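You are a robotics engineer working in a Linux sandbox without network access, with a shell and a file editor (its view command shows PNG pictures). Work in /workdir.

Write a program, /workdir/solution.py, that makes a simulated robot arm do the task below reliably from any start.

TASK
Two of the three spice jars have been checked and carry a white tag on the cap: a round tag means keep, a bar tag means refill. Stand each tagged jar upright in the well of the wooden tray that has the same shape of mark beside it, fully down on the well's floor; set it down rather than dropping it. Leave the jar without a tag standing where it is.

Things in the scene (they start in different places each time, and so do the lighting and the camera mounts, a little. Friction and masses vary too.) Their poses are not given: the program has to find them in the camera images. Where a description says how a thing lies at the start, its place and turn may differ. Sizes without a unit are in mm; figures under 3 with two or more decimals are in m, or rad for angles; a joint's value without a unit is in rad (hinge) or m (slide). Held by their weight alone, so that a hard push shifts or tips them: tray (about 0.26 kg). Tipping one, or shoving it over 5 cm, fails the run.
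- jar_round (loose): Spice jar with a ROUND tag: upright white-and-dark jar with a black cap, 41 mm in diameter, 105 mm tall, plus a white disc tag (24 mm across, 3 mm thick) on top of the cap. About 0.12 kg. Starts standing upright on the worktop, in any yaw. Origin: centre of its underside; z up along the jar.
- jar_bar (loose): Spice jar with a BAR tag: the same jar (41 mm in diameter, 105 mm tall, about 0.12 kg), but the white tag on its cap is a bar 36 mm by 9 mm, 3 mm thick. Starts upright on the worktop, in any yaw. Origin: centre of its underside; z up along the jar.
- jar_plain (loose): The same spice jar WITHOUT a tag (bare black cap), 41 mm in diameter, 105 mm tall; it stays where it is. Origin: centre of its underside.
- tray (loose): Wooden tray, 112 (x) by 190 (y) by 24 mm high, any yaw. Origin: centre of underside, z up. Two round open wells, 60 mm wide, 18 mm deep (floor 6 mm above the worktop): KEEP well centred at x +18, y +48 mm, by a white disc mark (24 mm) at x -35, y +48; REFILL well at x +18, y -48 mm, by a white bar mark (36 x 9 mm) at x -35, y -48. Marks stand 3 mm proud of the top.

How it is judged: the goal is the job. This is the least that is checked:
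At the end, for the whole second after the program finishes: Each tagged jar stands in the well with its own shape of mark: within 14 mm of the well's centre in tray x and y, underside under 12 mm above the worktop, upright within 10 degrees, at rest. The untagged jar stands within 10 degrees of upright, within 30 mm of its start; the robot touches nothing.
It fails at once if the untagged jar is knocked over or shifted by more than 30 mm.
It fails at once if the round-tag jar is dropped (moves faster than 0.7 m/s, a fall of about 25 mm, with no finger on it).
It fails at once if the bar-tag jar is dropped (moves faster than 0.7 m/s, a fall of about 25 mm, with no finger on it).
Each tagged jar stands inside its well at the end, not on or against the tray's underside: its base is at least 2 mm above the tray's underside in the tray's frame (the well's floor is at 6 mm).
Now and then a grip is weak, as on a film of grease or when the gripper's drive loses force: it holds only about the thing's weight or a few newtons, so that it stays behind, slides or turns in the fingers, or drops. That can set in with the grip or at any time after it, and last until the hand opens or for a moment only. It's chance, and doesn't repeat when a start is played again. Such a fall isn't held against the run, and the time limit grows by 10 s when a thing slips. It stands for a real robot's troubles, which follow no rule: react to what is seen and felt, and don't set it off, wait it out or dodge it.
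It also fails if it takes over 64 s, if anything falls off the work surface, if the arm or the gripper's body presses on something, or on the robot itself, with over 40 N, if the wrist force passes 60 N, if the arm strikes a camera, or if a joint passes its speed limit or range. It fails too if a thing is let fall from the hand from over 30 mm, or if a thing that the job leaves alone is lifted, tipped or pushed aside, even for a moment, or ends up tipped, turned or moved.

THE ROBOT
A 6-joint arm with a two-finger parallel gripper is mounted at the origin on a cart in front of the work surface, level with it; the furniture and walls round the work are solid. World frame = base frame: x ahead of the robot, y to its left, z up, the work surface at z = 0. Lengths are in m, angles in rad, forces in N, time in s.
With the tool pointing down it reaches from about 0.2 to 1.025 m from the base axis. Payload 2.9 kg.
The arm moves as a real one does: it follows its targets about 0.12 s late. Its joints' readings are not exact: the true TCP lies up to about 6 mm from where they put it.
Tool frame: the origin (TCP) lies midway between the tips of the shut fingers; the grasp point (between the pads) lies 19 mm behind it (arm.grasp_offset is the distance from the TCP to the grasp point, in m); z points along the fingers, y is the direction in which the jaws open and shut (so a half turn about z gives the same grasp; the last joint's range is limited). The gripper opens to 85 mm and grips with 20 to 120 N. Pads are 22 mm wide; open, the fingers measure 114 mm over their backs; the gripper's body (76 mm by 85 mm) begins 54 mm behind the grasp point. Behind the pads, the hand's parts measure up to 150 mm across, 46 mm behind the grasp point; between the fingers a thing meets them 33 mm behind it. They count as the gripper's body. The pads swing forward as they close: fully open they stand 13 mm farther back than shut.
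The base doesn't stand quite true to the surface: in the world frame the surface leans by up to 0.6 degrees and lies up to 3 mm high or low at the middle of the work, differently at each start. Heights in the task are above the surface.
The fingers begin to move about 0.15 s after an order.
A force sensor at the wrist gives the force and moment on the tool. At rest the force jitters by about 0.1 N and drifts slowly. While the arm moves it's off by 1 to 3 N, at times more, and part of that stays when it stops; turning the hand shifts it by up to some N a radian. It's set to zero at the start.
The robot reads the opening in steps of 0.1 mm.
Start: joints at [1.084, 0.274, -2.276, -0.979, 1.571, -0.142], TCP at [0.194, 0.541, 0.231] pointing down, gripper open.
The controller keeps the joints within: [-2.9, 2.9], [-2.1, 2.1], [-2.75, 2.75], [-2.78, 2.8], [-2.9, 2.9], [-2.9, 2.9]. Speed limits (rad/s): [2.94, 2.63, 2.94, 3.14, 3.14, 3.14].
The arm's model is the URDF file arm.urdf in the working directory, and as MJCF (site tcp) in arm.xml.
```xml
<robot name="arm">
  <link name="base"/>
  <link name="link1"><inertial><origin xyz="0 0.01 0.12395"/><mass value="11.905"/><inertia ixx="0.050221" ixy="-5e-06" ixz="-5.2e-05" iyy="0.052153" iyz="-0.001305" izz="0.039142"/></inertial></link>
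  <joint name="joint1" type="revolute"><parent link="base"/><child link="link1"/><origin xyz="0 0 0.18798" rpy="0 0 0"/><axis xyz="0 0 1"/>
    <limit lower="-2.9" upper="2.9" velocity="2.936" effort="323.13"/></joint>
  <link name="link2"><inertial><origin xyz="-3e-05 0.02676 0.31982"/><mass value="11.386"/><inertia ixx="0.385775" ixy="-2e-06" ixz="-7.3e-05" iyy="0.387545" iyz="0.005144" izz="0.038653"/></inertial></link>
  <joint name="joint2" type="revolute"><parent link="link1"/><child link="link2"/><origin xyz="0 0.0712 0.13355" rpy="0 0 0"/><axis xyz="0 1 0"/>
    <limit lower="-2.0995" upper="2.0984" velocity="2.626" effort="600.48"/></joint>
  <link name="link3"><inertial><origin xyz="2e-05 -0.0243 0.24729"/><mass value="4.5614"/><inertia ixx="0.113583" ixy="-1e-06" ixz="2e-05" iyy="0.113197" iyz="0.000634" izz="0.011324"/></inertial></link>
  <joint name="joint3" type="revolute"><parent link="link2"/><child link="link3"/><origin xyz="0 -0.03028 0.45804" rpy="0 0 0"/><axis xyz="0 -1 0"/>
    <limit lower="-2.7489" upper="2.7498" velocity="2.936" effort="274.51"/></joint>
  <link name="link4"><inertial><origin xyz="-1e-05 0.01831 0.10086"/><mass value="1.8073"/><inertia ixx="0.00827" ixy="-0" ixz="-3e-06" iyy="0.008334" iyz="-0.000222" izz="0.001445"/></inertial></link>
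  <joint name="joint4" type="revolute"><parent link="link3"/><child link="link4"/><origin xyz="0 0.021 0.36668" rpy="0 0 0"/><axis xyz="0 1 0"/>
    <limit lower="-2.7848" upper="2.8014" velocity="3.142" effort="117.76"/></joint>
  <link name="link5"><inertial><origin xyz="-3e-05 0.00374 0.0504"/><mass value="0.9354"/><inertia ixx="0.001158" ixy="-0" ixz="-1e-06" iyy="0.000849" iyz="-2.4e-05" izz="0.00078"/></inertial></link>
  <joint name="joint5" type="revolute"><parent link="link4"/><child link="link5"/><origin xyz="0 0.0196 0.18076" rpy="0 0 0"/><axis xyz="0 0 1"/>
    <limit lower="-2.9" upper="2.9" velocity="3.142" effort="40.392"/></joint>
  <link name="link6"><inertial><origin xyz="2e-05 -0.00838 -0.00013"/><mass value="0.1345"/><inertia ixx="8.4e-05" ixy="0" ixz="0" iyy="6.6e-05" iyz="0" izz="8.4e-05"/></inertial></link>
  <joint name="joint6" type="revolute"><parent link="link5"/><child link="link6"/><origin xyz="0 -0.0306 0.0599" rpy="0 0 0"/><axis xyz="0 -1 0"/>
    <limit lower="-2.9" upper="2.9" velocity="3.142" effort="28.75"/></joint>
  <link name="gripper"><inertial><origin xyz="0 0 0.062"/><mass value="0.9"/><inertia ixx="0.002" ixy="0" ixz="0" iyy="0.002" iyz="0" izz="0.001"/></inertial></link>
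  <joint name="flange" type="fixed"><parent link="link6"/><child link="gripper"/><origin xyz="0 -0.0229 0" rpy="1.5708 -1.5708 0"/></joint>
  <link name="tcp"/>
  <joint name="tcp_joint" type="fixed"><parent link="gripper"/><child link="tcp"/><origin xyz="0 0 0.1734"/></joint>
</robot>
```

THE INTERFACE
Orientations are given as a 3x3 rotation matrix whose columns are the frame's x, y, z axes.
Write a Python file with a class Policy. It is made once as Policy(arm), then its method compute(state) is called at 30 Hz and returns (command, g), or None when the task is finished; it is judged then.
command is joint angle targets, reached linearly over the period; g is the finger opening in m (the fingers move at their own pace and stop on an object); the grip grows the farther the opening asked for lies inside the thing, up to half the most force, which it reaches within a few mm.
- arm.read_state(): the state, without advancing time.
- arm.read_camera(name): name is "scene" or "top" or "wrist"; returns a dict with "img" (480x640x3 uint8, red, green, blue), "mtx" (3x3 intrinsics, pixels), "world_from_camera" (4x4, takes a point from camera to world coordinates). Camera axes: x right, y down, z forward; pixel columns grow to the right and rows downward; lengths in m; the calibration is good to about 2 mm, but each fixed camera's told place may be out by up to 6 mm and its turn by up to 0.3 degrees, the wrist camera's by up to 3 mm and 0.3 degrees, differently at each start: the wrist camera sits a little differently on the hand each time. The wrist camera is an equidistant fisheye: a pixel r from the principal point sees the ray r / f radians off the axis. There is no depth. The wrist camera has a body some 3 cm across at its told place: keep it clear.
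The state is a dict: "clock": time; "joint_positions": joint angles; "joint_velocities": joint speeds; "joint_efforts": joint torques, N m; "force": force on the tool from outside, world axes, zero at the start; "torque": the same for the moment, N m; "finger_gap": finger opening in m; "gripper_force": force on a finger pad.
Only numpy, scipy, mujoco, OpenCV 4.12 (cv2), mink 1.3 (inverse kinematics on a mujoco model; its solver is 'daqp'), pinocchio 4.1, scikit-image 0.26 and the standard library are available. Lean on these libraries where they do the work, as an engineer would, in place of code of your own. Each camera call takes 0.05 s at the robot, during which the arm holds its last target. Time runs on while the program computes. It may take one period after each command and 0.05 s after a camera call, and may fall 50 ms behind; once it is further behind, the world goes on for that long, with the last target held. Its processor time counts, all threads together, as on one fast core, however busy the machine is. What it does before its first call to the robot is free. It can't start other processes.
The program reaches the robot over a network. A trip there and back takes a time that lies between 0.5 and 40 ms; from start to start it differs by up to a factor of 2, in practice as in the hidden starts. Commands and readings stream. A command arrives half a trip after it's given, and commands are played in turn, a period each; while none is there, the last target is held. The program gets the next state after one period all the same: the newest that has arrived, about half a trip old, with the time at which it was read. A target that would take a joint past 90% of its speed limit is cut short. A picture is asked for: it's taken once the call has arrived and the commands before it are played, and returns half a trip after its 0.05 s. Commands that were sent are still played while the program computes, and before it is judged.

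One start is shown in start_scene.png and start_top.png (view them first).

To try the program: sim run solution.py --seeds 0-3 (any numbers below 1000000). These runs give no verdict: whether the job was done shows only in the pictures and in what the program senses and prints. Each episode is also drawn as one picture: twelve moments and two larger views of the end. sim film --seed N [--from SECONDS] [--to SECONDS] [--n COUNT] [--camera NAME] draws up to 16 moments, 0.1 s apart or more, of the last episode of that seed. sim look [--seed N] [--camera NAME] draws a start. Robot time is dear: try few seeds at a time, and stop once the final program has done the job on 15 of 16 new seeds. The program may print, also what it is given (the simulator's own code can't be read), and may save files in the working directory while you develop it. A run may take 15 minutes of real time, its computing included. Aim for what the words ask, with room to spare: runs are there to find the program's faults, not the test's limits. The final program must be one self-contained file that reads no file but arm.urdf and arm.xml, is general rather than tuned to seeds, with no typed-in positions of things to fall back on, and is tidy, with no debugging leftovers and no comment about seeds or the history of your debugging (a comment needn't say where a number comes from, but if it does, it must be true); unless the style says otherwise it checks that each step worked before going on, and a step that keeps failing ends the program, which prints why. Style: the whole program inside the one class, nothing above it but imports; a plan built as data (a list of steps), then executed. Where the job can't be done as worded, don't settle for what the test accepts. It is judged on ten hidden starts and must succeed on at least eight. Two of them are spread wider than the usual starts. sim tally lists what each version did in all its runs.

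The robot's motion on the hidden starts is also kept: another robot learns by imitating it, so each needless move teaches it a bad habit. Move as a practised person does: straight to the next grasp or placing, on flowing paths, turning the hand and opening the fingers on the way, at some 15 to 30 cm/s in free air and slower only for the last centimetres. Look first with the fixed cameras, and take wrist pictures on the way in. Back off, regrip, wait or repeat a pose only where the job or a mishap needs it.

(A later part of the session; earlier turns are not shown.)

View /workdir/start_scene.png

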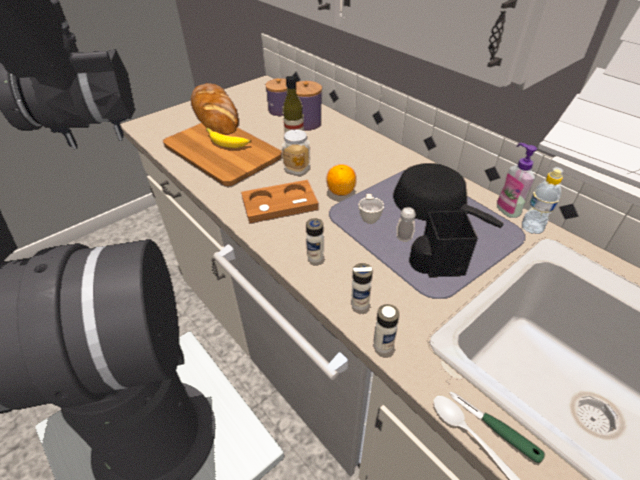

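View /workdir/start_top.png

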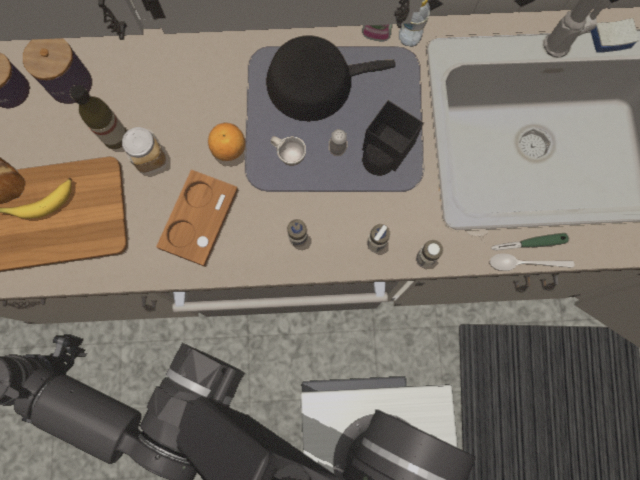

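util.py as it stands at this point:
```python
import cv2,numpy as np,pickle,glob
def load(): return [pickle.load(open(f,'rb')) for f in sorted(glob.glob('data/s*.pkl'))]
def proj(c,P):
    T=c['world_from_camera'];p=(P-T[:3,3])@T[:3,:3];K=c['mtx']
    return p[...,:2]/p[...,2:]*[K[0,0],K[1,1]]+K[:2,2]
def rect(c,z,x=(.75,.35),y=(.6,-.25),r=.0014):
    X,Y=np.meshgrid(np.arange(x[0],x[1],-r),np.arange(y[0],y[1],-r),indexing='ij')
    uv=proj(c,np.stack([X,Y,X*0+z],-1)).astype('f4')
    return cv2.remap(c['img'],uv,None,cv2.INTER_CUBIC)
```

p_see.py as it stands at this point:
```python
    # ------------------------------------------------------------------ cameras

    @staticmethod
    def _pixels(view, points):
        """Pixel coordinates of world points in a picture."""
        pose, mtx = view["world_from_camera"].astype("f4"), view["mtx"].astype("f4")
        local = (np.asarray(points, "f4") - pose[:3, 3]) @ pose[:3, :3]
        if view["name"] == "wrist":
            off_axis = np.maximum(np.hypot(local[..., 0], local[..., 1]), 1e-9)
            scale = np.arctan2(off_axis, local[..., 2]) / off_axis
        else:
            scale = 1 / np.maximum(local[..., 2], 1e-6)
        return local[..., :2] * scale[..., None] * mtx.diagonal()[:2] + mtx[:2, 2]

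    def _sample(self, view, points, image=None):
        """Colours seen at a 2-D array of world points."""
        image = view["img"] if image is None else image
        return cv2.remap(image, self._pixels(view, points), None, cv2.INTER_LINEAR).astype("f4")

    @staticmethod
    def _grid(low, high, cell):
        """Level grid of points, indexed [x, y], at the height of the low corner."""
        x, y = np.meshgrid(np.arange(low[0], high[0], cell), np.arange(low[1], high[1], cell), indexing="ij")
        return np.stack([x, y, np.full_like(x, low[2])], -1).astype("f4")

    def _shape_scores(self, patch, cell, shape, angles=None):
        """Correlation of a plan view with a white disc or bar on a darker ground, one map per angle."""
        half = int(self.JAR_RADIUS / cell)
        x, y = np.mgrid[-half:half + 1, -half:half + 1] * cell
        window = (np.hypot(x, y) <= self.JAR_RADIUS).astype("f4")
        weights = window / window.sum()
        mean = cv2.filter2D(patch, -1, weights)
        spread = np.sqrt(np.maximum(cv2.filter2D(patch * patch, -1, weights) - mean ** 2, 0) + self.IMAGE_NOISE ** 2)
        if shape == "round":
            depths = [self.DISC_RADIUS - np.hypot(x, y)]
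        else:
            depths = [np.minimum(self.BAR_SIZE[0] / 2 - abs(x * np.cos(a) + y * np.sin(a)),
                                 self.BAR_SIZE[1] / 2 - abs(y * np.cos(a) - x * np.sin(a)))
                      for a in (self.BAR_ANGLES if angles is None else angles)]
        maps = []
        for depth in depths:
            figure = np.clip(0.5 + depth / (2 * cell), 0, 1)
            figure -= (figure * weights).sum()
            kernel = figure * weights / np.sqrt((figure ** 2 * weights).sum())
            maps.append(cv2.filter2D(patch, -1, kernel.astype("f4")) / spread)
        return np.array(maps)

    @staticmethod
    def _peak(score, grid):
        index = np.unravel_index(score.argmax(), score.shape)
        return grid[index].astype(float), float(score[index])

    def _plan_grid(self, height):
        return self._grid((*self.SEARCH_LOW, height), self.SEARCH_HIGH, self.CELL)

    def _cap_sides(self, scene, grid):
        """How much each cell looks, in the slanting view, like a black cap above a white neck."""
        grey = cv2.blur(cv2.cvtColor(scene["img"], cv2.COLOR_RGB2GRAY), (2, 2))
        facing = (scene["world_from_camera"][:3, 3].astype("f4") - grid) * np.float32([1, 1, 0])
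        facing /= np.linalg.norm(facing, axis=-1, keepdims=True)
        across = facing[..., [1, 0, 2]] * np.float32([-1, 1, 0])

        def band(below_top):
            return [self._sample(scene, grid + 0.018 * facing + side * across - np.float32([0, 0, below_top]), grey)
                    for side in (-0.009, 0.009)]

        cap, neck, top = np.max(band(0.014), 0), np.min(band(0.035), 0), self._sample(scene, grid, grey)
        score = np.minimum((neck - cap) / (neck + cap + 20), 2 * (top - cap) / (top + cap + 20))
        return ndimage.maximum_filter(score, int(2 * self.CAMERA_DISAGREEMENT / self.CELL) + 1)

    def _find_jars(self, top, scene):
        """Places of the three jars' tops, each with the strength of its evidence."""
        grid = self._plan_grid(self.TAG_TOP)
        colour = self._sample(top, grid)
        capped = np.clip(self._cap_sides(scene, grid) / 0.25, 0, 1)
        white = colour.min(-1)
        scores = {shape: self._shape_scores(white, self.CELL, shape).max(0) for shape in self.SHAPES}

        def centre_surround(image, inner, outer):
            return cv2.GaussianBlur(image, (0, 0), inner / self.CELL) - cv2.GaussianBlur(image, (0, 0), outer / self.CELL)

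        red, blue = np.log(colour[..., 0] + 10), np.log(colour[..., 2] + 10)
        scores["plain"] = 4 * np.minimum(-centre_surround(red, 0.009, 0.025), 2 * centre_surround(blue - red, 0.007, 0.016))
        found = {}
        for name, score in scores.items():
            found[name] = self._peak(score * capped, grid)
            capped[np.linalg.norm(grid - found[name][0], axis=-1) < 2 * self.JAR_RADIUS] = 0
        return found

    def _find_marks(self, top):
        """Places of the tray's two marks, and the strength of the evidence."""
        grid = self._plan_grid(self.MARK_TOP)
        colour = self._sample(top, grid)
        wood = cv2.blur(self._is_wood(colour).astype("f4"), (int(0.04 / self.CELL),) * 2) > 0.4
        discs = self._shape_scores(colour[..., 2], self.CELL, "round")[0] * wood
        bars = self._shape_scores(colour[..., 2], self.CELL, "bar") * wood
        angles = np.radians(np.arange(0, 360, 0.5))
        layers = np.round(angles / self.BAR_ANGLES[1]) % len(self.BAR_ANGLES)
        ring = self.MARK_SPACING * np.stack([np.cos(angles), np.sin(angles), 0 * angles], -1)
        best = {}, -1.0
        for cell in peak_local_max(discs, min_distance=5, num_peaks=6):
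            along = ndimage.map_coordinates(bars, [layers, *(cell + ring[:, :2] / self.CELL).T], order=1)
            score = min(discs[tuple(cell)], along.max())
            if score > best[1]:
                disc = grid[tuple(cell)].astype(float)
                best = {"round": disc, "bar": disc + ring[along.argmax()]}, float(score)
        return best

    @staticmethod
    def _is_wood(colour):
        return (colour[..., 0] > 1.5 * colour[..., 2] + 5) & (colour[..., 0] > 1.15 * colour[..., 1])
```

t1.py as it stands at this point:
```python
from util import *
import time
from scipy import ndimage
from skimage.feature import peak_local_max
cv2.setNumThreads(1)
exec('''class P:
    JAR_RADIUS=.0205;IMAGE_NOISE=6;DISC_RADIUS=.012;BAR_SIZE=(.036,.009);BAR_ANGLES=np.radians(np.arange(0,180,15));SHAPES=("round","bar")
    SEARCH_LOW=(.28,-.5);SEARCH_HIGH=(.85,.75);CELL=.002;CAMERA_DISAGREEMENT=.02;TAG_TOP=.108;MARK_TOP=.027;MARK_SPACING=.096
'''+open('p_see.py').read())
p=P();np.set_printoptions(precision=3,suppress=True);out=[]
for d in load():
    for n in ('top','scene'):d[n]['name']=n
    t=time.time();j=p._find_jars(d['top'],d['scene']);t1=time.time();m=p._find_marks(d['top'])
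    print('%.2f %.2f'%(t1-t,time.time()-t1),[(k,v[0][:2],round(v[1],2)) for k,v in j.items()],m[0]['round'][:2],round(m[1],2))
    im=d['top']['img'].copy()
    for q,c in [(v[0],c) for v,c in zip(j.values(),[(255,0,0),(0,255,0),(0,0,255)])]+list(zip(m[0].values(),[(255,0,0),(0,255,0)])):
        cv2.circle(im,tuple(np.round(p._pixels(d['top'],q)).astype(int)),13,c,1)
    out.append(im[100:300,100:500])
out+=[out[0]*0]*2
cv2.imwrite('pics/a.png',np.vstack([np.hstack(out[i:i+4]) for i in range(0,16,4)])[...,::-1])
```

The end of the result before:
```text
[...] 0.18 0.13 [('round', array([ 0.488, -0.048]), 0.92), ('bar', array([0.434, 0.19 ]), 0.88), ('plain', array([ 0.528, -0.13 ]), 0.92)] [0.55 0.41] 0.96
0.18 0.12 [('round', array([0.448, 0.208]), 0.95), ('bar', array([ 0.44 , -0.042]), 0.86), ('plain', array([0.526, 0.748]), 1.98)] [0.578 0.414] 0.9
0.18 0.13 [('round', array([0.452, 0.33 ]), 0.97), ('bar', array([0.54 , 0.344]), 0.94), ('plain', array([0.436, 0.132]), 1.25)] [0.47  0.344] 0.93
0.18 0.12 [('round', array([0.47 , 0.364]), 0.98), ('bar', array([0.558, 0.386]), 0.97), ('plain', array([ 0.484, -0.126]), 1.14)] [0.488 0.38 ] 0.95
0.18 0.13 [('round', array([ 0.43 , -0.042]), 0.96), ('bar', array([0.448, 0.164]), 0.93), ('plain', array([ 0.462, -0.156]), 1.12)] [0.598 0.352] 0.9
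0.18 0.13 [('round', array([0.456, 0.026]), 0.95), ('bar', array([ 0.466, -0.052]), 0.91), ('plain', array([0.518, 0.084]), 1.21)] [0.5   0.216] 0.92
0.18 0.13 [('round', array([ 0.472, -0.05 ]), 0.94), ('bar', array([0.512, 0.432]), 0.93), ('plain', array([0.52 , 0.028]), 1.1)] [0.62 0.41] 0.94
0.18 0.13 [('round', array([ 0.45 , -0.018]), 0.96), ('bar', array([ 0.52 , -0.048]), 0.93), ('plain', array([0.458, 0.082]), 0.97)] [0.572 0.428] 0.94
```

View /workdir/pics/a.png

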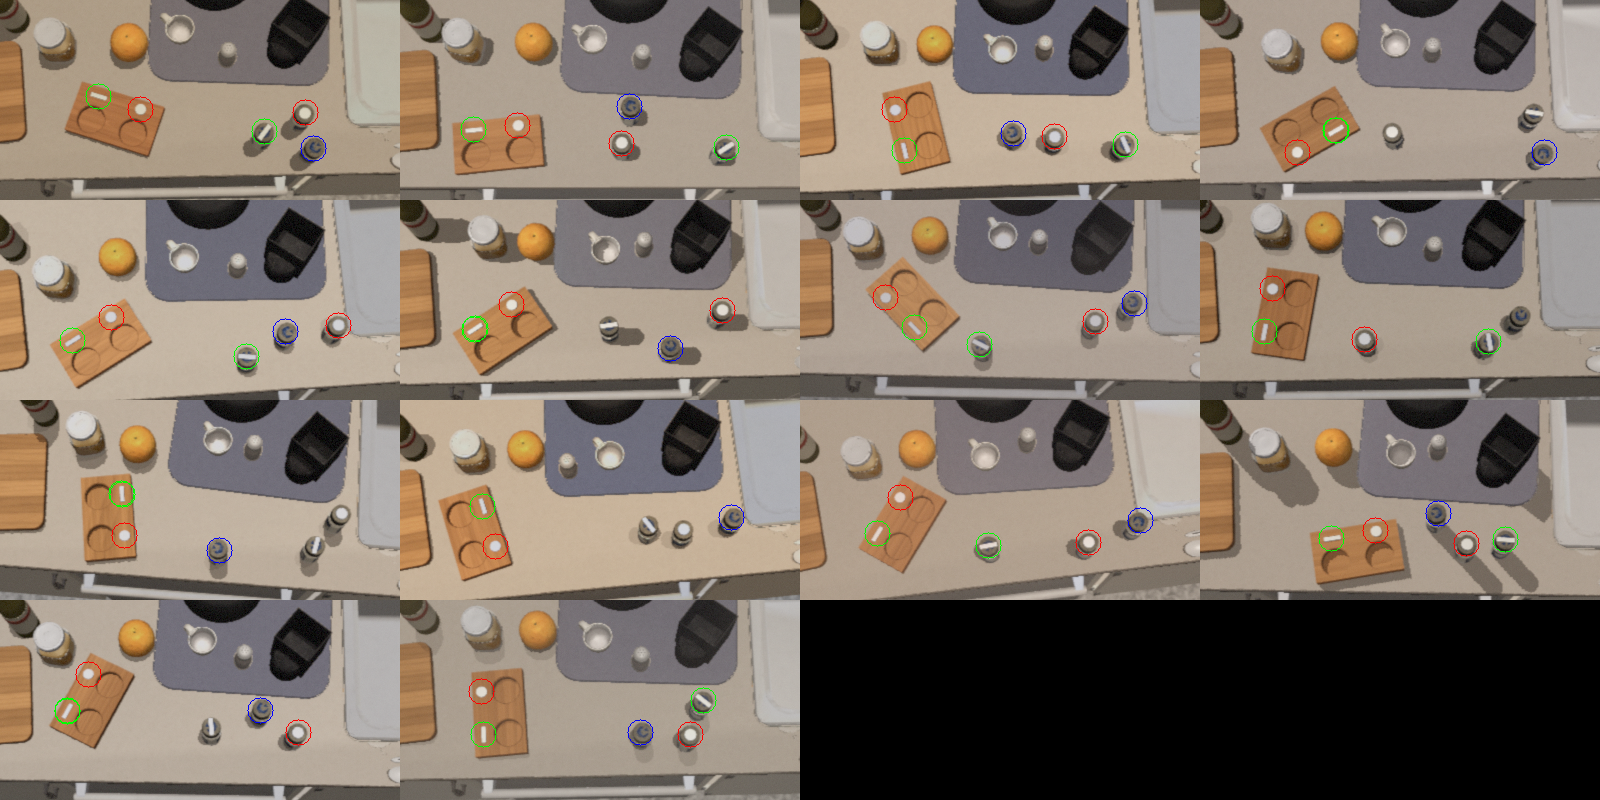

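```bash
cd /workdir; python - <<'E'
s=open('p_see.py').read()
s=s.replace("None, cv2.INTER_LINEAR).astype","None, cv2.INTER_LINEAR,\n                         borderMode=cv2.BORDER_REPLICATE).astype")
s=s.replace("/ 0.25, 0, 1)\n","/ 0.25, 0, 1) * ~self._on_wood(colour)\n")
s=s.replace("wood = cv2.blur(self._is_wood(colour).astype(\"f4\"), (int(0.04 / self.CELL),) * 2) > 0.4","wood = self._on_wood(colour)")
s=s[:s.index("    @staticmethod\n    def _is_wood")]+'''    def _on_wood(self, colour):
        """Cells of a plan view that have mostly wood round them."""
        wood = (colour[..., 0] > 1.6 * colour[..., 2] + 5) & (colour[..., 0] > 1.2 * colour[..., 1])
        return cv2.blur(wood.astype("f4"), (int(2 * self.JAR_RADIUS / self.CELL),) * 2) > 0.4

    def _find_clutter(self, top):
        """Places on the worktop where neither bare top nor shadow is seen, apart from the jars and the tray."""
        grid = self._plan_grid(0.0)[::2, ::2]
        colour = self._sample(top, grid, cv2.blur(top["img"], (3, 3))) + 1
        known = self._tray_distance(grid) < 0.012
        for jar in self.jars.values():
            for height in np.linspace(0, self.TAG_TOP, 4):
                seen_at = self._behind(top, [*jar[:2], height], 0.0)
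                known |= np.linalg.norm(grid - seen_at, axis=-1) < self.JAR_RADIUS + 0.012
        beside = ndimage.binary_dilation(known, iterations=3) & ~known
        ratio = colour / np.median(colour[beside], axis=0)
        bare = (ratio.min(-1) > 0.35) & (ratio.max(-1) < 1.2) & (ratio.max(-1) < 1.2 * ratio.min(-1))
        labels, _ = ndimage.label(ndimage.binary_opening(bare & (ratio.min(-1) > 0.85)))
        worktop = convex_hull_image(labels == np.bincount(labels[beside & (labels > 0)]).argmax())
        return grid[ndimage.binary_opening(worktop & ~bare & ~known, np.ones((3, 3)))][:, :2].astype(float)

    @staticmethod
    def _behind(view, point, height):
        """Where the line of sight through a point meets the given height."""
        eye = view["world_from_camera"][:3, 3]
        return eye + (np.asarray(point) - eye) * (height - eye[2]) / (point[2] - eye[2])

    def _tray_axes(self):
        along = self.marks["round"][:2] - self.marks["bar"][:2]
        along /= np.linalg.norm(along)
        return np.array([[along[1], -along[0]], along])

    def _tray_distance(self, points):
        """Distance in plan from points to the tray's outline; zero on the tray."""
        axes = self._tray_axes()
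        centre = (self.marks["round"][:2] + self.marks["bar"][:2]) / 2 + self.MARK_TO_CENTRE * axes[0]
        return np.linalg.norm(np.maximum(abs((points[..., :2] - centre) @ axes.T) - self.TRAY_HALF, 0), axis=-1)
'''
open('p_see.py','w').write(s)
s=open('t1.py').read()
s=s.replace("MARK_SPACING=.096","MARK_SPACING=.096;MARK_TO_CENTRE=.035;TRAY_HALF=(.056,.095)").replace("import time","import time\nfrom skimage.morphology import convex_hull_image")
s=s.replace("+open('p_see.py').read())","+open('p_see.py').read().replace('] = 0\\n        return found','] = 0\\n            print(name,self._peak(score*capped*np.all([np.linalg.norm(grid-j[0],axis=-1)>.04 for j in found.values()],0),grid),end=str())\\n        print();return found'))")
s=s.replace("    out.append(im[100:300,100:500])","""    p.jars={k:v[0] for k,v in j.items()};p.marks=m[0];t=time.time();C=p._find_clutter(d['top']);print(time.time()-t)
    for u in np.round(p._pixels(d['top'],np.c_[C,0*C[:,0]])).astype(int):cv2.circle(im,tuple(u),0,(0,255,255))
    out.append(im[60:310,60:540])""")
open('t1.py','w').write(s)
E
python t1.py
```

View /workdir/pics/a.png

```text
round (array([0.444, 0.026, 0.108]), 0.5168359279632568)bar (array([ 0.378, -0.38 ,  0.108]), 0.6864540576934814)plain (array([ 0.428, -0.376,  0.108]), 0.6612852215766907)
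0.26 0.15 [('round', array([ 0.488, -0.06 ]), 0.91), ('bar', array([0.45 , 0.024]), 0.87), ('plain', array([ 0.414, -0.074]), 1.25)] [0.52  0.284] 0.92
0.036869049072265625
round (array([ 0.382, -0.396,  0.108]), 0.5333224534988403)bar (array([ 0.386, -0.358,  0.108]), 0.6875513792037964)plain (array([ 0.428, -0.384,  0.108]), 0.504283607006073)
0.23 0.14 [('round', array([0.46 , 0.126]), 0.96), ('bar', array([ 0.45 , -0.086]), 0.92), ('plain', array([0.538, 0.11 ]), 1.05)] [0.518 0.352] 0.93
0.033892154693603516
round (array([0.68 , 0.168, 0.108]), 0.5283920168876648)bar (array([ 0.382, -0.338,  0.108]), 0.7190939784049988)plain (array([0.786, 0.594, 0.108]), 0.8925358057022095)
0.24 0.14 [('round', array([0.46 , 0.042]), 0.94), ('bar', array([ 0.438, -0.102]), 0.9), ('plain', array([0.47 , 0.126]), 1.31)] [0.554 0.39 ] 0.94
0.03539752960205078
round (array([0.648, 0.164, 0.108]), 0.6213996410369873)bar (array([ 0.386, -0.34 ,  0.108]), 0.700954258441925)plain (array([0.782, 0.596, 0.108]), 0.6694669127464294)
0.23 0.14 [('round', array([0.464, 0.174]), 0.95), ('bar', array([ 0.502, -0.12 ]), 0.91), ('plain', array([ 0.418, -0.136]), 1.3)] [0.44  0.384] 0.96
0.033260345458984375
round (array([0.64 , 0.17 , 0.108]), 0.47689762711524963)bar (array([0.628, 0.26 , 0.108]), 0.6369350552558899)plain (array([ 0.424, -0.384,  0.108]), 0.6390010118484497)
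0.22 0.13 [('round', array([ 0.482, -0.132]), 0.91), ('bar', array([0.432, 0.058]), 0.88), ('plain', array([ 0.478, -0.024]), 1.31)] [0.554 0.34 ] 0.96
0.03411102294921875
round (array([0.672, 0.056, 0.108]), 0.5985653400421143)bar (array([0.34 , 0.332, 0.108]), 0.6529110670089722)plain (array([0.648, 0.346, 0.108]), 0.6372572183609009)
0.22 0.14 [('round', array([ 0.508, -0.098]), 0.95), ('bar', array([0.482, 0.14 ]), 0.89), ('plain', array([0.43 , 0.014]), 1.35)] [0.554 0.358] 0.94
0.03458666801452637
round (array([0.7  , 0.17 , 0.108]), 0.5427601933479309)bar (array([ 0.552, -0.108,  0.108]), 0.6004891991615295)plain (array([ 0.434, -0.384,  0.108]), 0.47504234313964844)
0.23 0.14 [('round', array([ 0.488, -0.048]), 0.92), ('bar', array([0.434, 0.19 ]), 0.88), ('plain', array([ 0.528, -0.13 ]), 0.92)] [0.55 0.41] 0.96
0.03335404396057129
round (array([0.666, 0.15 , 0.108]), 0.574644148349762)bar (array([ 0.386, -0.364,  0.108]), 0.6744949221611023)plain (array([ 0.434, -0.382,  0.108]), 0.4502280056476593)
0.22 0.14 [('round', array([0.448, 0.208]), 0.95), ('bar', array([ 0.44 , -0.042]), 0.86), ('plain', array([ 0.49 , -0.106]), 1.4)] [0.578 0.414] 0.9
0.03430533409118652
round (array([0.682, 0.07 , 0.108]), 0.6986773014068604)bar (array([ 0.388, -0.372,  0.108]), 0.6708552241325378)plain (array([0.794, 0.596, 0.108]), 0.8643714189529419)
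0.22 0.14 [('round', array([ 0.534, -0.116]), 0.94), ('bar', array([ 0.464, -0.066]), 0.91), ('plain', array([0.436, 0.132]), 1.25)] [0.47  0.344] 0.93
0.033701181411743164
round (array([0.638, 0.204, 0.108]), 0.6776934862136841)bar (array([ 0.83 , -0.44 ,  0.108]), 0.7032442092895508)plain (array([0.594, 0.232, 0.108]), 0.6591205596923828)
0.22 0.13 [('round', array([ 0.468, -0.024]), 0.95), ('bar', array([0.484, 0.046]), 0.92), ('plain', array([ 0.484, -0.126]), 1.14)] [0.488 0.38 ] 0.95
0.03249955177307129
round (array([0.672, 0.168, 0.108]), 0.4976294934749603)bar (array([ 0.384, -0.342,  0.108]), 0.735374391078949)plain (array([ 0.43 , -0.384,  0.108]), 0.6717525124549866)
0.21 0.13 [('round', array([ 0.43 , -0.042]), 0.96), ('bar', array([0.448, 0.164]), 0.93), ('plain', array([ 0.462, -0.156]), 1.12)] [0.598 0.352] 0.9
0.032640695571899414
round (array([ 0.374, -0.396,  0.108]), 0.474578320980072)bar (array([ 0.374, -0.374,  0.108]), 0.6638245582580566)plain (array([ 0.42 , -0.384,  0.108]), 0.6442781686782837)
0.21 0.13 [('round', array([0.456, 0.026]), 0.95), ('bar', array([ 0.466, -0.052]), 0.91), ('plain', array([0.518, 0.084]), 1.21)] [0.5   0.216] 0.92
0.03297734260559082
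round (array([0.664, 0.152, 0.108]), 0.6290601491928101)bar (array([0.546, 0.024, 0.108]), 0.710270345211029)plain (array([0.788, 0.6  , 0.108]), 0.6684962511062622)
0.21 0.13 [('round', array([ 0.472, -0.05 ]), 0.94), ('bar', array([0.482, 0.13 ]), 0.86), ('plain', array([0.52 , 0.028]), 1.1)] [0.62 0.41] 0.94
0.03327512741088867
round (array([ 0.384, -0.396,  0.108]), 0.5295633673667908)bar (array([ 0.386, -0.38 ,  0.108]), 0.7060993313789368)plain (array([ 0.43 , -0.376,  0.108]), 0.3747943043708801)
0.21 0.13 [('round', array([ 0.45 , -0.018]), 0.96), ('bar', array([ 0.52 , -0.048]), 0.93), ('plain', array([0.458, 0.082]), 0.97)] [0.572 0.428] 0.94
0.033506155014038086
```

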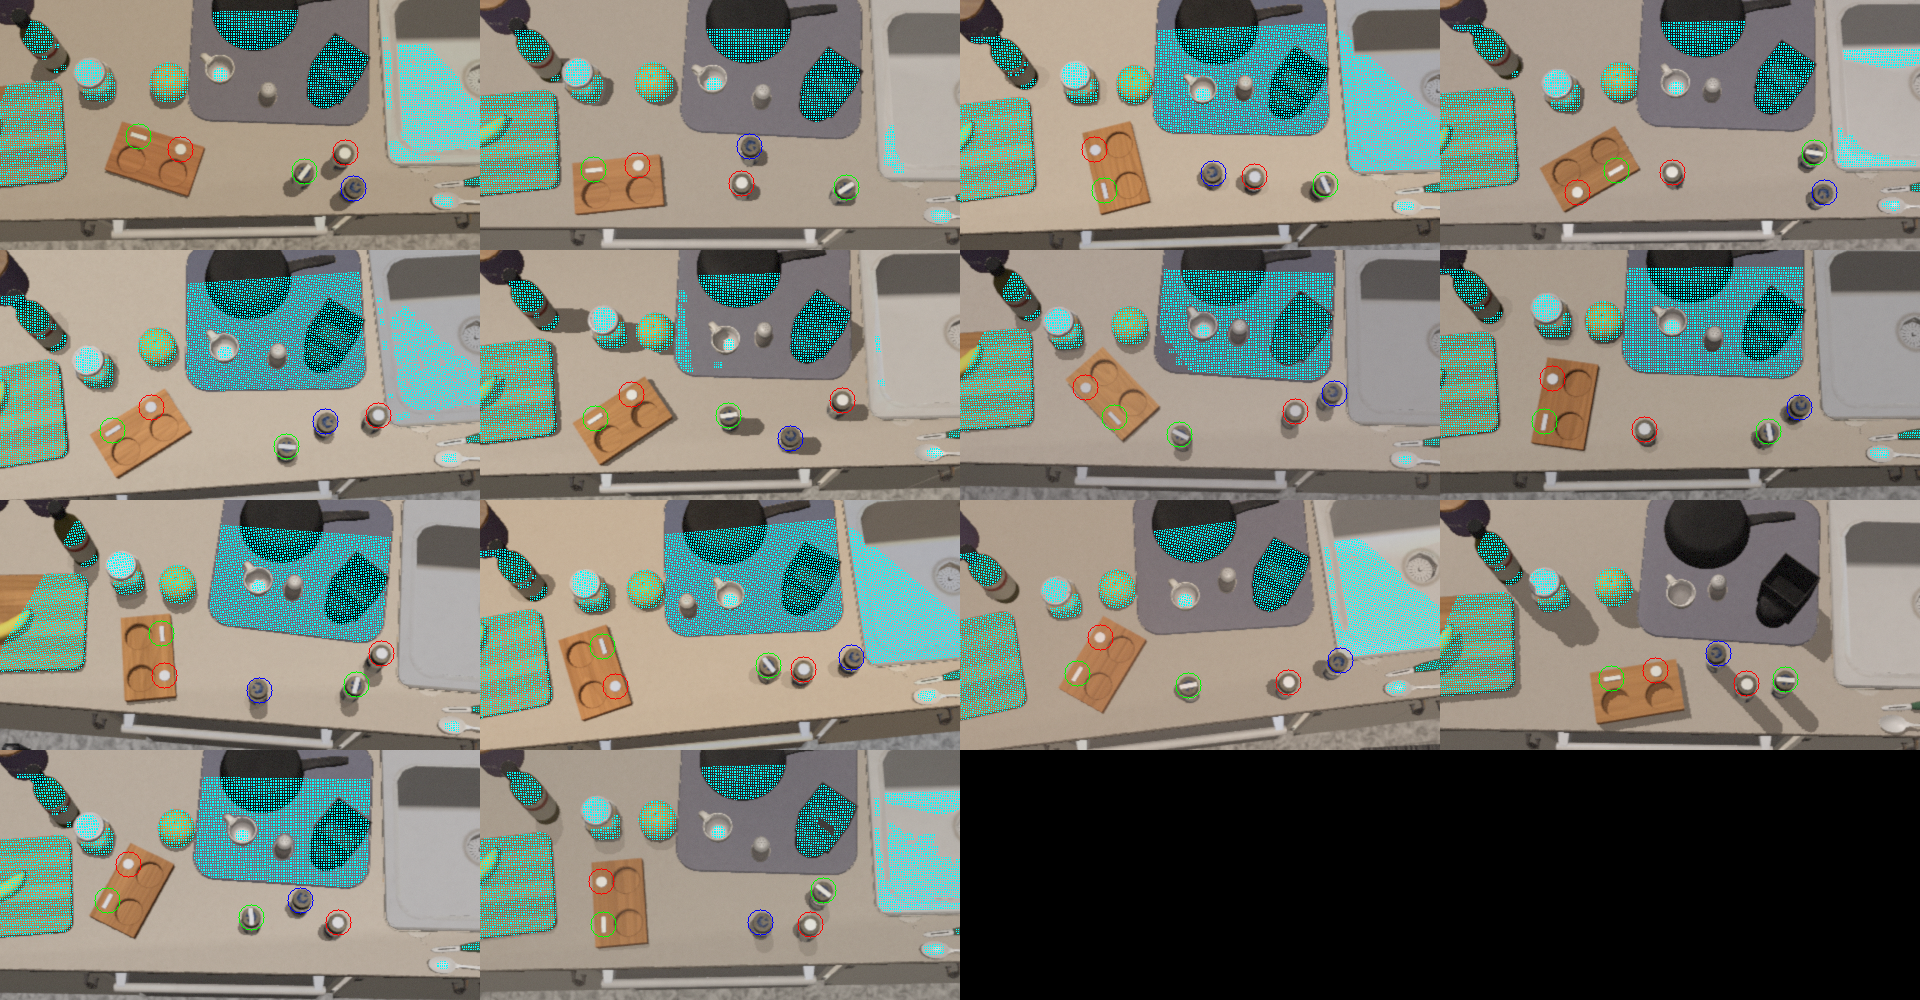

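```bash
cd /workdir; cat > solution.py <<'E'
from collections import deque

import cv2
import mink
import mujoco
import numpy as np
from scipy import ndimage
from scipy.spatial import ConvexHull, KDTree
from scipy.spatial.transform import Rotation
from skimage.feature import peak_local_max


class Policy:
    """Stands the two tagged spice jars in the tray's wells that carry the same marks.

    The fixed cameras give the layout, from which a list of steps is built. Wrist pictures taken on the
    way in correct each grasp and each placing, and touch finds the floor of the well.

    A hand pose is (x, y, z, yaw, tilt) of the grasp point. Yaw is the heading of the camera's side of
    the hand; tilt swings the fingertips from straight down towards that heading. A lead pose runs along
    straight lines and the arm is sent its moving average, which rounds the corners and eases the ends.
    """

    class Failure(Exception):
        """A step did not work; the message says why."""

    # The things
    SHAPES = ("round", "bar")
    JAR_RADIUS = 0.0205
    TAG_TOP = 0.108
    DISC_RADIUS = 0.012
    BAR_SIZE = (0.036, 0.009)
    TRAY_HALF = (0.056, 0.095)
    MARK_TOP = 0.027
    MARK_SPACING = 0.096
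    MARK_TO_CENTRE = 0.035
    MARK_TO_WELL = 0.053
    WELL_FLOOR = 0.006
    CLUTTER_HEIGHT = 0.13

    # Seeing
    SEARCH_LOW, SEARCH_HIGH = (0.28, -0.5), (0.85, 0.75)
    CELL = 0.002
    FINE_CELL = 0.001
    BAR_ANGLES = np.radians(np.arange(0, 180, 15))
    IMAGE_NOISE = 6
    CAMERA_DISAGREEMENT = 0.02

    # Moving
    PERIOD = 1 / 30
    SMOOTHING = 15
    FREE_SPEED, NEAR_SPEED, TOUCH_SPEED = 0.28, 0.14, 0.015
    TURN_SPEED = 1.3
    GRIP_BELOW_TAG = 0.023
    CLEARANCE = 0.03
    HAND_RADIUS = 0.06
    OPEN, RELEASE, SHUT = 0.068, 0.060, 0.030
    TOUCH_FORCE = 4.0
    TRIES = 4

    def __init__(self, arm):
        cv2.setNumThreads(1)
        self.arm = arm
        self.model = mujoco.MjModel.from_xml_path("arm.xml")
        self.solved = mink.Configuration(self.model)
        self.measured = mink.Configuration(self.model)
        self.task = mink.FrameTask("tcp", "site", position_cost=1.0, orientation_cost=0.5)
        self.limits = [mink.ConfigurationLimit(self.model)]
        self.weights = np.hanning(self.SMOOTHING + 2)[1:-1]
        self.weights /= self.weights.sum()
        self.loads = deque(maxlen=10)
        self.opening = self.OPEN
        self.jars, self.marks = {}, {}
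        self.held = None
        self.script = self._run()

    def compute(self, state):
        self.state = state
        self.measured.update(state["joint_positions"])
        self.loads.append(state["force"][2])
        if next(self.script, "finished") == "finished":
            return None
        self.trail.append(self.lead.copy())
        return self._solve(self._sent()), self.opening

    # ------------------------------------------------------------------ the plan

    def _run(self):
        self.solved.update(self.state["joint_positions"])
        self._stop_at(self._hand_pose())
        try:
            self._survey()
            for action, shape in self._build_plan():
                yield from action(shape)
            print("Both tagged jars stand in their wells.")
        except self.Failure as failure:
            print(f"Stopped: {failure}")

    def _build_plan(self):
        """The jar nearer the tray goes first, which clears the way for the other."""
        order = sorted(self.SHAPES, key=lambda shape: self._tray_distance(self.jars[shape]))
        steps = [(action, shape) for shape in order
                 for action in (self._reach, self._grip, self._carry, self._set_down, self._let_go)]
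        return steps + [(self._withdraw, order[-1])]

    def _survey(self):
        top, scene = self._picture("top"), self._picture("scene")
        self.marks = self._find_marks(top)
        self.jars = self._find_jars(top, scene)
        self.clutter = KDTree(self._find_clutter(top))

    # ------------------------------------------------------------------ the steps

    def _reach(self, shape):
        """Bring the open fingers round the jar's cap."""
        self.opening = self.OPEN
        sights = []

        def goal():
            return np.array([*self.jars[shape][:2], self.jars[shape][2] - self.GRIP_BELOW_TAG, yaw, 0])

        def look():
            view = self._picture("wrist")
            seen = self._measure(view, shape, self.jars[shape], 0.028)
            if seen is not None:
                sights.append((view["world_from_camera"][:3, 3], seen))
                self.jars[shape] = self._triangulate(sights, height)

        height = self.jars[shape][2]
        yaw = self._choose_yaw(self.jars[shape], shape)
        yield from self._arc(goal, self.GRIP_BELOW_TAG + self.arm.grasp_offset + 0.022, shape, look)
        if not sights:
            raise self.Failure(f"the wrist camera did not see the {shape} tag")
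        yield from self._go(goal, self.NEAR_SPEED)
        yield from self._settle(0.004)

    def _grip(self, shape):
        self.opening = self.SHUT
        for _ in range(45):
            yield
            if self.state["gripper_force"] > 15:
                break
        if not self._gripping():
            raise self.Failure(f"the fingers closed without the {shape} jar")
        self.held = self._to_hand(self.jars[shape])

    def _carry(self, shape):
        """Take the jar to just above its well."""
        sights = {name: [] for name in self.SHAPES}
        heights = {name: mark[2] for name, mark in self.marks.items()}

        def look():
            view = self._picture("wrist")
            self._check_hold(view, shape)
            self._update_marks(view, sights, heights)

        self.place_yaw = self._choose_yaw(self._well(shape), shape)
        yield from self._arc(lambda: self._placing(shape), self.MARK_TOP - self.WELL_FLOOR + 0.02, shape, look)

    def _set_down(self, shape):
        yield from self._go(lambda: self._placing(shape, 0.006), self.NEAR_SPEED, self._touching)
        yield from self._go(lambda: self._placing(shape, -0.008), self.TOUCH_SPEED, self._touching)
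        yield from self._settle(0.001, self._touching)
        print("set down", self._touching(), (self._hand_pose() - self._placing(shape))[:3] * 1000)
        self._stop_at(self._hand_pose())

    def _let_go(self, shape):
        self.opening = self.RELEASE
        for _ in range(30):
            yield
            if self.state["finger_gap"] > 2 * self.JAR_RADIUS + 0.006:
                break
        self.held = None
        self.jars[shape] = self._well(shape) + [0, 0, self.TAG_TOP]

    def _withdraw(self, shape):
        yield from self._go(self.lead + [0, 0, 0.08, 0, 0], self.FREE_SPEED)
        yield from self._settle(0.003)
        view = self._picture("wrist")
        for name in self.SHAPES:
            seen = self._measure(view, name, self.jars[name], 0.02)
            print("final", name, None if seen is None else (seen - self.jars[name]) * 1000)

    # ------------------------------------------------------------------ the jar in the hand

    def _gripping(self):
        return abs(self.state["finger_gap"] - 2 * self.JAR_RADIUS) < 0.006

    def _touching(self):
        return self.loads[-1] - np.median(list(self.loads)[:5]) > self.TOUCH_FORCE

    def _check_hold(self, view, shape):
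        seen = self._measure(view, shape, self._from_hand(self.held), 0.012)
        print("hold", None if seen is None else (self._to_hand(seen) - self.held) * 1000)

    def _placing(self, shape, above=0.0):
        """Hand pose that has the held jar's base a given height above the floor of its well."""
        pose = np.array([0, 0, 0, self.place_yaw, 0])
        pose[:3] = self._well(shape) + [0, 0, self.TAG_TOP + above] - self._rotation(pose) @ self.held
        return pose

    def _well(self, shape):
        """Centre of a well's floor."""
        height = np.mean([mark[2] for mark in self.marks.values()]) - self.MARK_TOP + self.WELL_FLOOR
        return np.append(self.marks[shape][:2] + self.MARK_TO_WELL * self._tray_axes()[0], height)

    def _update_marks(self, view, sights, heights):
        shifts = {}
        for name, mark in self.marks.items():
            seen = self._measure(view, name, mark, 0.028)
            if seen is not None:
                sights[name].append((view["world_from_camera"][:3, 3], seen))
                shifts[name] = self._triangulate(sights[name], heights[name]) - mark
        if shifts:
            for name in self.marks:
                self.marks[name] = self.marks[name] + shifts.get(name, next(iter(shifts.values())))

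    # ------------------------------------------------------------------ motion

    @staticmethod
    def _rotation(pose):
        return Rotation.from_euler("ZYX", [pose[3], -pose[4], np.pi]).as_matrix()

    def _hand_frame(self):
        tcp = self.measured.get_transform_frame_to_world("tcp", "site").as_matrix()
        return tcp[:3, :3], tcp[:3, 3] - self.arm.grasp_offset * tcp[:3, 2]

    def _hand_pose(self):
        axes, origin = self._hand_frame()
        yaw, pitch, _ = Rotation.from_matrix(axes).as_euler("ZYX")
        return np.array([*origin, yaw, -pitch])

    def _to_hand(self, point):
        axes, origin = self._hand_frame()
        return (point - origin) @ axes

    def _from_hand(self, point):
        axes, origin = self._hand_frame()
        return origin + axes @ point

    def _solve(self, pose):
        axes = self._rotation(pose)
        self.task.set_target(mink.SE3.from_rotation_and_translation(
            mink.SO3.from_matrix(axes), pose[:3] + self.arm.grasp_offset * axes[:, 2]))
        for _ in range(3):
            step = mink.solve_ik(self.solved, [self.task], 1.0, "daqp", damping=1e-6, limits=self.limits)
            self.solved.integrate_inplace(step, 1.0)
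        return self.solved.q

    def _sent(self):
        return self.weights @ np.array(self.trail)

    def _stop_at(self, pose):
        self.lead = pose.copy()
        self.trail = deque([pose.copy()] * self.SMOOTHING, maxlen=self.SMOOTHING)

    def _go(self, goal, speed, until=lambda: False):
        """Run the lead pose straight to a goal, which is a pose or a function that gives the latest one."""
        while not until():
            gap = (goal() if callable(goal) else goal) - self.lead
            periods = max(np.linalg.norm(gap[:3]) / speed, np.linalg.norm(gap[3:]) / self.TURN_SPEED) / self.PERIOD
            periods = max(round(periods), 1)
            self.lead = self.lead + gap / periods
            yield
            if periods == 1:
                return

    def _settle(self, tolerance, until=lambda: False):
        for _ in range(45):
            if until() or np.linalg.norm((self._hand_pose() - self.lead)[:3]) < tolerance:
                return
            yield

    def _arc(self, goal, hover, shape, look):
        """Rise, cross over whatever is in the way and arrive above the goal, looking on the way in."""
        planned = goal()
        ranges = [0.17, 0.075]
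        corners = self._route(self.lead, planned + [0, 0, hover, 0, 0], shape)
        for share, corner in corners:
            for _ in self._go(lambda: corner + share * (goal() - planned), self.FREE_SPEED):
                yield
                if ranges and share > 0 and np.linalg.norm((self._hand_pose() - goal())[:2]) < ranges[0]:
                    ranges.pop(0)
                    look()
        for _ in ranges:
            look()

    def _route(self, start, end, shape):
        """Corners of the lowest convex arch from start to end, each with its share of the way."""
        share = np.linspace(0, 1, 80)
        line = start + share[:, None] * (end - start)
        if self.held is None:
            need = self._heights(line, self.HAND_RADIUS, shape) + self.arm.grasp_offset
        else:
            need = np.maximum(self._heights(line, self.JAR_RADIUS + 0.018, shape) + self.TAG_TOP + self.held[2],
                              self._heights(line, self.HAND_RADIUS, shape) + self.arm.grasp_offset)
        line[:, 2] = np.maximum(line[:, 2], need + self.CLEARANCE)
        hull = ConvexHull(np.vstack([np.c_[share, line[:, 2]], [[0, -1], [1, -1]]]))
        corners = [(share[i], line[i]) for i in sorted(hull.vertices) if i < len(share)]
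        return corners + [(1.0, end)] * bool(line[-1, 2] > end[2])

    def _heights(self, points, radius, ignored):
        """Height of the tallest thing within a radius of each point."""
        heights = self.MARK_TOP * (self._tray_distance(points) < radius)
        heights = np.maximum(heights, self.CLUTTER_HEIGHT * (self.clutter.query(points[:, :2])[0] < radius))
        for name, jar in self.jars.items():
            if name != ignored:
                near = np.linalg.norm(points[:, :2] - jar[:2], axis=1) < radius + self.JAR_RADIUS
                heights = np.maximum(heights, jar[2] * near)
        return heights

    def _choose_yaw(self, place, ignored):
        """The heading that takes least turning of the wrist and leaves room beside the fingers."""
        bearing = np.arctan2(place[1], place[0])
        unturned = self.lead[3] + bearing - np.arctan2(self.lead[1], self.lead[0])
        yaws = bearing + np.radians(np.arange(-90, 91, 5))
        jaws = np.stack([-np.sin(yaws), np.cos(yaws)], -1)
        backs = place[:2] + 0.045 * np.stack([jaws, -jaws])
        cost = abs(yaws - unturned) + 0.3 * abs(yaws - bearing)
        cost += 40 * np.maximum(0.035 - self.clutter.query(backs)[0].min(0), 0)
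        for name, jar in self.jars.items():
            if name != ignored:
                room = np.linalg.norm(backs - jar[:2], axis=-1).min(0) - self.JAR_RADIUS
                cost += 200 * np.maximum(0.035 - room, 0)
        return yaws[cost.argmin()]

E
python - <<'E'
s=open('p_see.py').read()
s=s.replace('''    @staticmethod
    def _pixels''','''    def _picture(self, name):
        return {**self.arm.read_camera(name), "name": name}

    @staticmethod
    def _pixels''')
a=s.index("    def _find_jars");b=s.index("    def _find_marks")
s=s[:a]+'''    def _lid_scores(self, colour, name):
        """How much each cell of a plan view looks like the top of the named jar."""
        if name in self.SHAPES:
            return self._shape_scores(colour.min(-1), self.CELL, name).max(0)

        def stands_out(image, inner, outer):
            return np.subtract(*(cv2.GaussianBlur(image, (0, 0), size / self.CELL) for size in (inner, outer)))

        red, blue = np.log(colour[..., 0] + 10), np.log(colour[..., 2] + 10)
        dark_cap, blue_emblem = -stands_out(red, 0.009, 0.025), stands_out(blue - red, 0.007, 0.016)
        return np.clip(np.minimum(3.5 * dark_cap, 7 * blue_emblem), 0, 1)

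    def _find_jars(self, top, scene):
        """Tops of the three jars: the likeliest places in the top view that the scene view bears out."""
        grid = self._plan_grid(self.TAG_TOP)
        colour = self._sample(top, grid)
        possible = np.clip(self._cap_sides(scene, grid) / 0.25, 0, 1) * ~self._on_wood(colour)
        jars = {}
        for name in (*self.SHAPES, "plain"):
            scores = self._lid_scores(colour, name) * possible
            places = []
            for cell in map(tuple, peak_local_max(scores, min_distance=8, num_peaks=5)):
                near = self._patch(grid[cell], self.CAMERA_DISAGREEMENT + 2 * self.JAR_RADIUS, self.CELL)
                agrees = np.linalg.norm(near - grid[cell], axis=-1) < self.CAMERA_DISAGREEMENT
                second = self._lid_scores(self._sample(scene, near), name)[agrees].max()
                places.append(((2 * scores[cell] + second) / 3, cell))
            score, cell = max(places, default=(0, None))
            if score < 0.5:
                raise self.Failure(f"the fixed cameras did not find the {name} jar")
            jars[name] = grid[cell].astype(float)
            possible[np.linalg.norm(grid - grid[cell], axis=-1) < 2 * self.JAR_RADIUS] = 0
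        return jars

'''+s[b:]
s=s.replace('''Places of the tray's two marks, and the strength of the evidence.''',"Places of the tray's two marks.")
s=s.replace("        return best\n",'''        if best[1] < 0.6:
            raise self.Failure("the top camera did not find the tray's marks")
        return best[0]
''')
a=s.index("    @staticmethod\n    def _peak");b=s.index("    def _plan_grid")
s=s[:a]+'''    def _patch(self, centre, half, cell):
        return self._grid(centre - np.array([half, half, 0]), centre + half, cell)

'''+s[b:]
a=s.index("        bare = ");b=s.index("    @staticmethod\n    def _behind")
s=s[:a]+'''        purple = np.log(ratio[..., 0] * ratio[..., 2] / ratio[..., 1] ** 2)
        bare = (ratio.min(-1) > 0.35) & (ratio.max(-1) < 1.2 * np.minimum(ratio.min(-1), 1)) & (abs(purple) < 0.1)
        return grid[ndimage.binary_opening(~bare & ~known, np.ones((3, 3)))][:, :2].astype(float)

    def _measure(self, view, shape, guess, reach):
        """Centre of the white disc or bar within reach of a guess, taken at the guess's height, or None."""
        grid = self._patch(guess, reach + self.JAR_RADIUS + 0.004, self.FINE_CELL)
        white = self._sample(view, grid).min(-1)
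        scores = self._shape_scores(white[::2, ::2].copy(), 2 * self.FINE_CELL, shape).max(0)
        scores *= np.linalg.norm(grid[::2, ::2] - guess, axis=-1) < reach
        cell = tuple(2 * np.array(np.unravel_index(scores.argmax(), scores.shape)))
        around = np.linalg.norm(grid - grid[cell], axis=-1)
        level = (np.median(white[around < 0.004]) + np.percentile(white[around < self.JAR_RADIUS], 35)) / 2
        labels, _ = ndimage.label((white > level) & (around < self.JAR_RADIUS + 0.001))
        blob = labels == labels[cell]
        area = np.pi * self.DISC_RADIUS ** 2 if shape == "round" else np.prod(self.BAR_SIZE)
        size = blob.sum() * self.FINE_CELL ** 2 / area
        self.dbg = (scores.max(), size, white)
        if scores.max() < 0.75 or not 0.8 < size < 1.4:
            return None
        return grid[blob].mean(0, dtype=float)

    @staticmethod
    def _triangulate(sights, height):
        """The point nearest to lines of sight (eye, point seen), drawn weakly towards an expected height."""
        rows, values = [np.array([[0, 0, 0.1]])], [[0.1 * height]]
        for eye, seen in sights:
            ray = seen - eye
            across = (np.eye(3) - np.outer(ray, ray) / (ray @ ray)) * 0.06 / (ray @ ray)
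            rows.append(across)
            values.append(across @ eye)
        return np.linalg.lstsq(np.vstack(rows), np.concatenate(values), rcond=None)[0]

'''+s[b:]
open('solution.py','a').write(s)
E
cat > dbg.py <<'E'

import pickle, time
_P = Policy
class Policy(_P):
    def __init__(s, arm):
        super().__init__(arm); s.log=[]; s.views=[]; s.meas=[]; np.set_printoptions(precision=1,suppress=True,linewidth=200)
    def _picture(s, n):
        v=super()._picture(n); v['t']=s.state['clock']; v['q']=s.state['joint_positions']; s.views.append(v); return v
    def _measure(s, view, shape, guess, reach, *a):
        r=super()._measure(view, shape, guess, reach, *a)
        if VERB: print('  %.2f meas'%s.state['clock'],shape,np.array(guess)*1000,None if r is None else (r-guess)*1000,*(['%.2f %.2f'%s.dbg[:2]] if hasattr(s,'dbg') else []))
        return r
    def compute(s, st):
        t=time.process_time(); r=super().compute(st)
        s.log.append(dict(st,hand=s._hand_pose(),sent=s._sent(),g=s.opening,cpu=time.process_time()-t,cmd=None if r is None else r[0]))
        if r is None:
            k='%d'%(time.time_ns()//1000%10**9); pickle.dump((s.log,s.views),open(f'logs/{k}.pkl','wb')); print('log',k)
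        return r
E
mkdir -p logs; cat > mk.sh <<'E'
(cat solution.py; echo; echo "VERB=${V:-0}"; cat dbg.py $1) > dev.py
E
cat > t1.py <<'E'
from util import *
import time
src=open('solution.py').read().replace("            if score < 0.5:","            print(name,np.array(sorted(p[0] for p in places)[-2:]),end=' ')\n            if score < 0.5:")
exec(src)
class A: grasp_offset=.0187
np.set_printoptions(precision=2,suppress=True);out=[]
for d in load():
    a=A();a.read_camera=lambda n:d[n];p=Policy(a);t=time.time();p._survey();print('%.2f'%(time.time()-t));d['top']['name']='top'
    im=d['top']['img'].copy();C=p.clutter.data
    for u in np.round(p._pixels(d['top'],np.c_[C,0*C[:,0]])).astype(int):cv2.circle(im,tuple(u),0,(0,255,255))
    for q,c in list(zip(p.jars.values(),[(255,0,0),(0,255,0),(0,0,255)]))+list(zip(p.marks.values(),[(255,0,0),(0,255,0)])):
        cv2.circle(im,tuple(np.round(p._pixels(d['top'],q)).astype(int)),13,c,1)
    out.append(im[60:310,60:540])
out+=[out[0]*0]*3
cv2.imwrite('pics/a.png',np.vstack([np.hstack(out[i:i+4]) for i in range(0,len(out)-3,4)])[...,::-1])
E
python t1.py
```

View /workdir/pics/a.png

```text
round [0.48 0.92] bar [0.64 0.87] plain [0.46 0.94] 0.41
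round [0.47 0.95] bar [0.62 0.92] plain [0.42 0.78] 0.39
round [0.56 0.93] bar [0.64 0.89] plain [0.62 1.  ] 0.39
round [0.66 0.94] bar [0.65 0.91] plain [0.39 1.  ] 0.39
round [0.55 0.92] bar [0.5  0.87] plain [0.42 0.93] 0.39
round [0.61 0.94] bar [0.66 0.88] plain [0.45 1.  ] 0.39
round [0.51 0.93] bar [0.55 0.9 ] plain [0.28 0.7 ] 0.39
round [0.64 0.93] bar [0.63 0.85] plain [0.45 0.91] 0.39
round [0.72 0.94] bar [0.63 0.89] plain [0.62 1.  ] 0.39
round [0.68 0.94] bar [0.67 0.92] plain [0.55 0.91] 0.39
round [0.49 0.96] bar [0.66 0.92] plain [0.39 0.99] 0.40
round [0.42 0.95] bar [0.61 0.91] plain [0.62 0.9 ] 0.40
round [0.67 0.93] bar [0.6  0.86] plain [0.47 0.79] 0.40
round [0.48 0.95] bar [0.64 0.93] plain [0.24 0.9 ] 0.38
```

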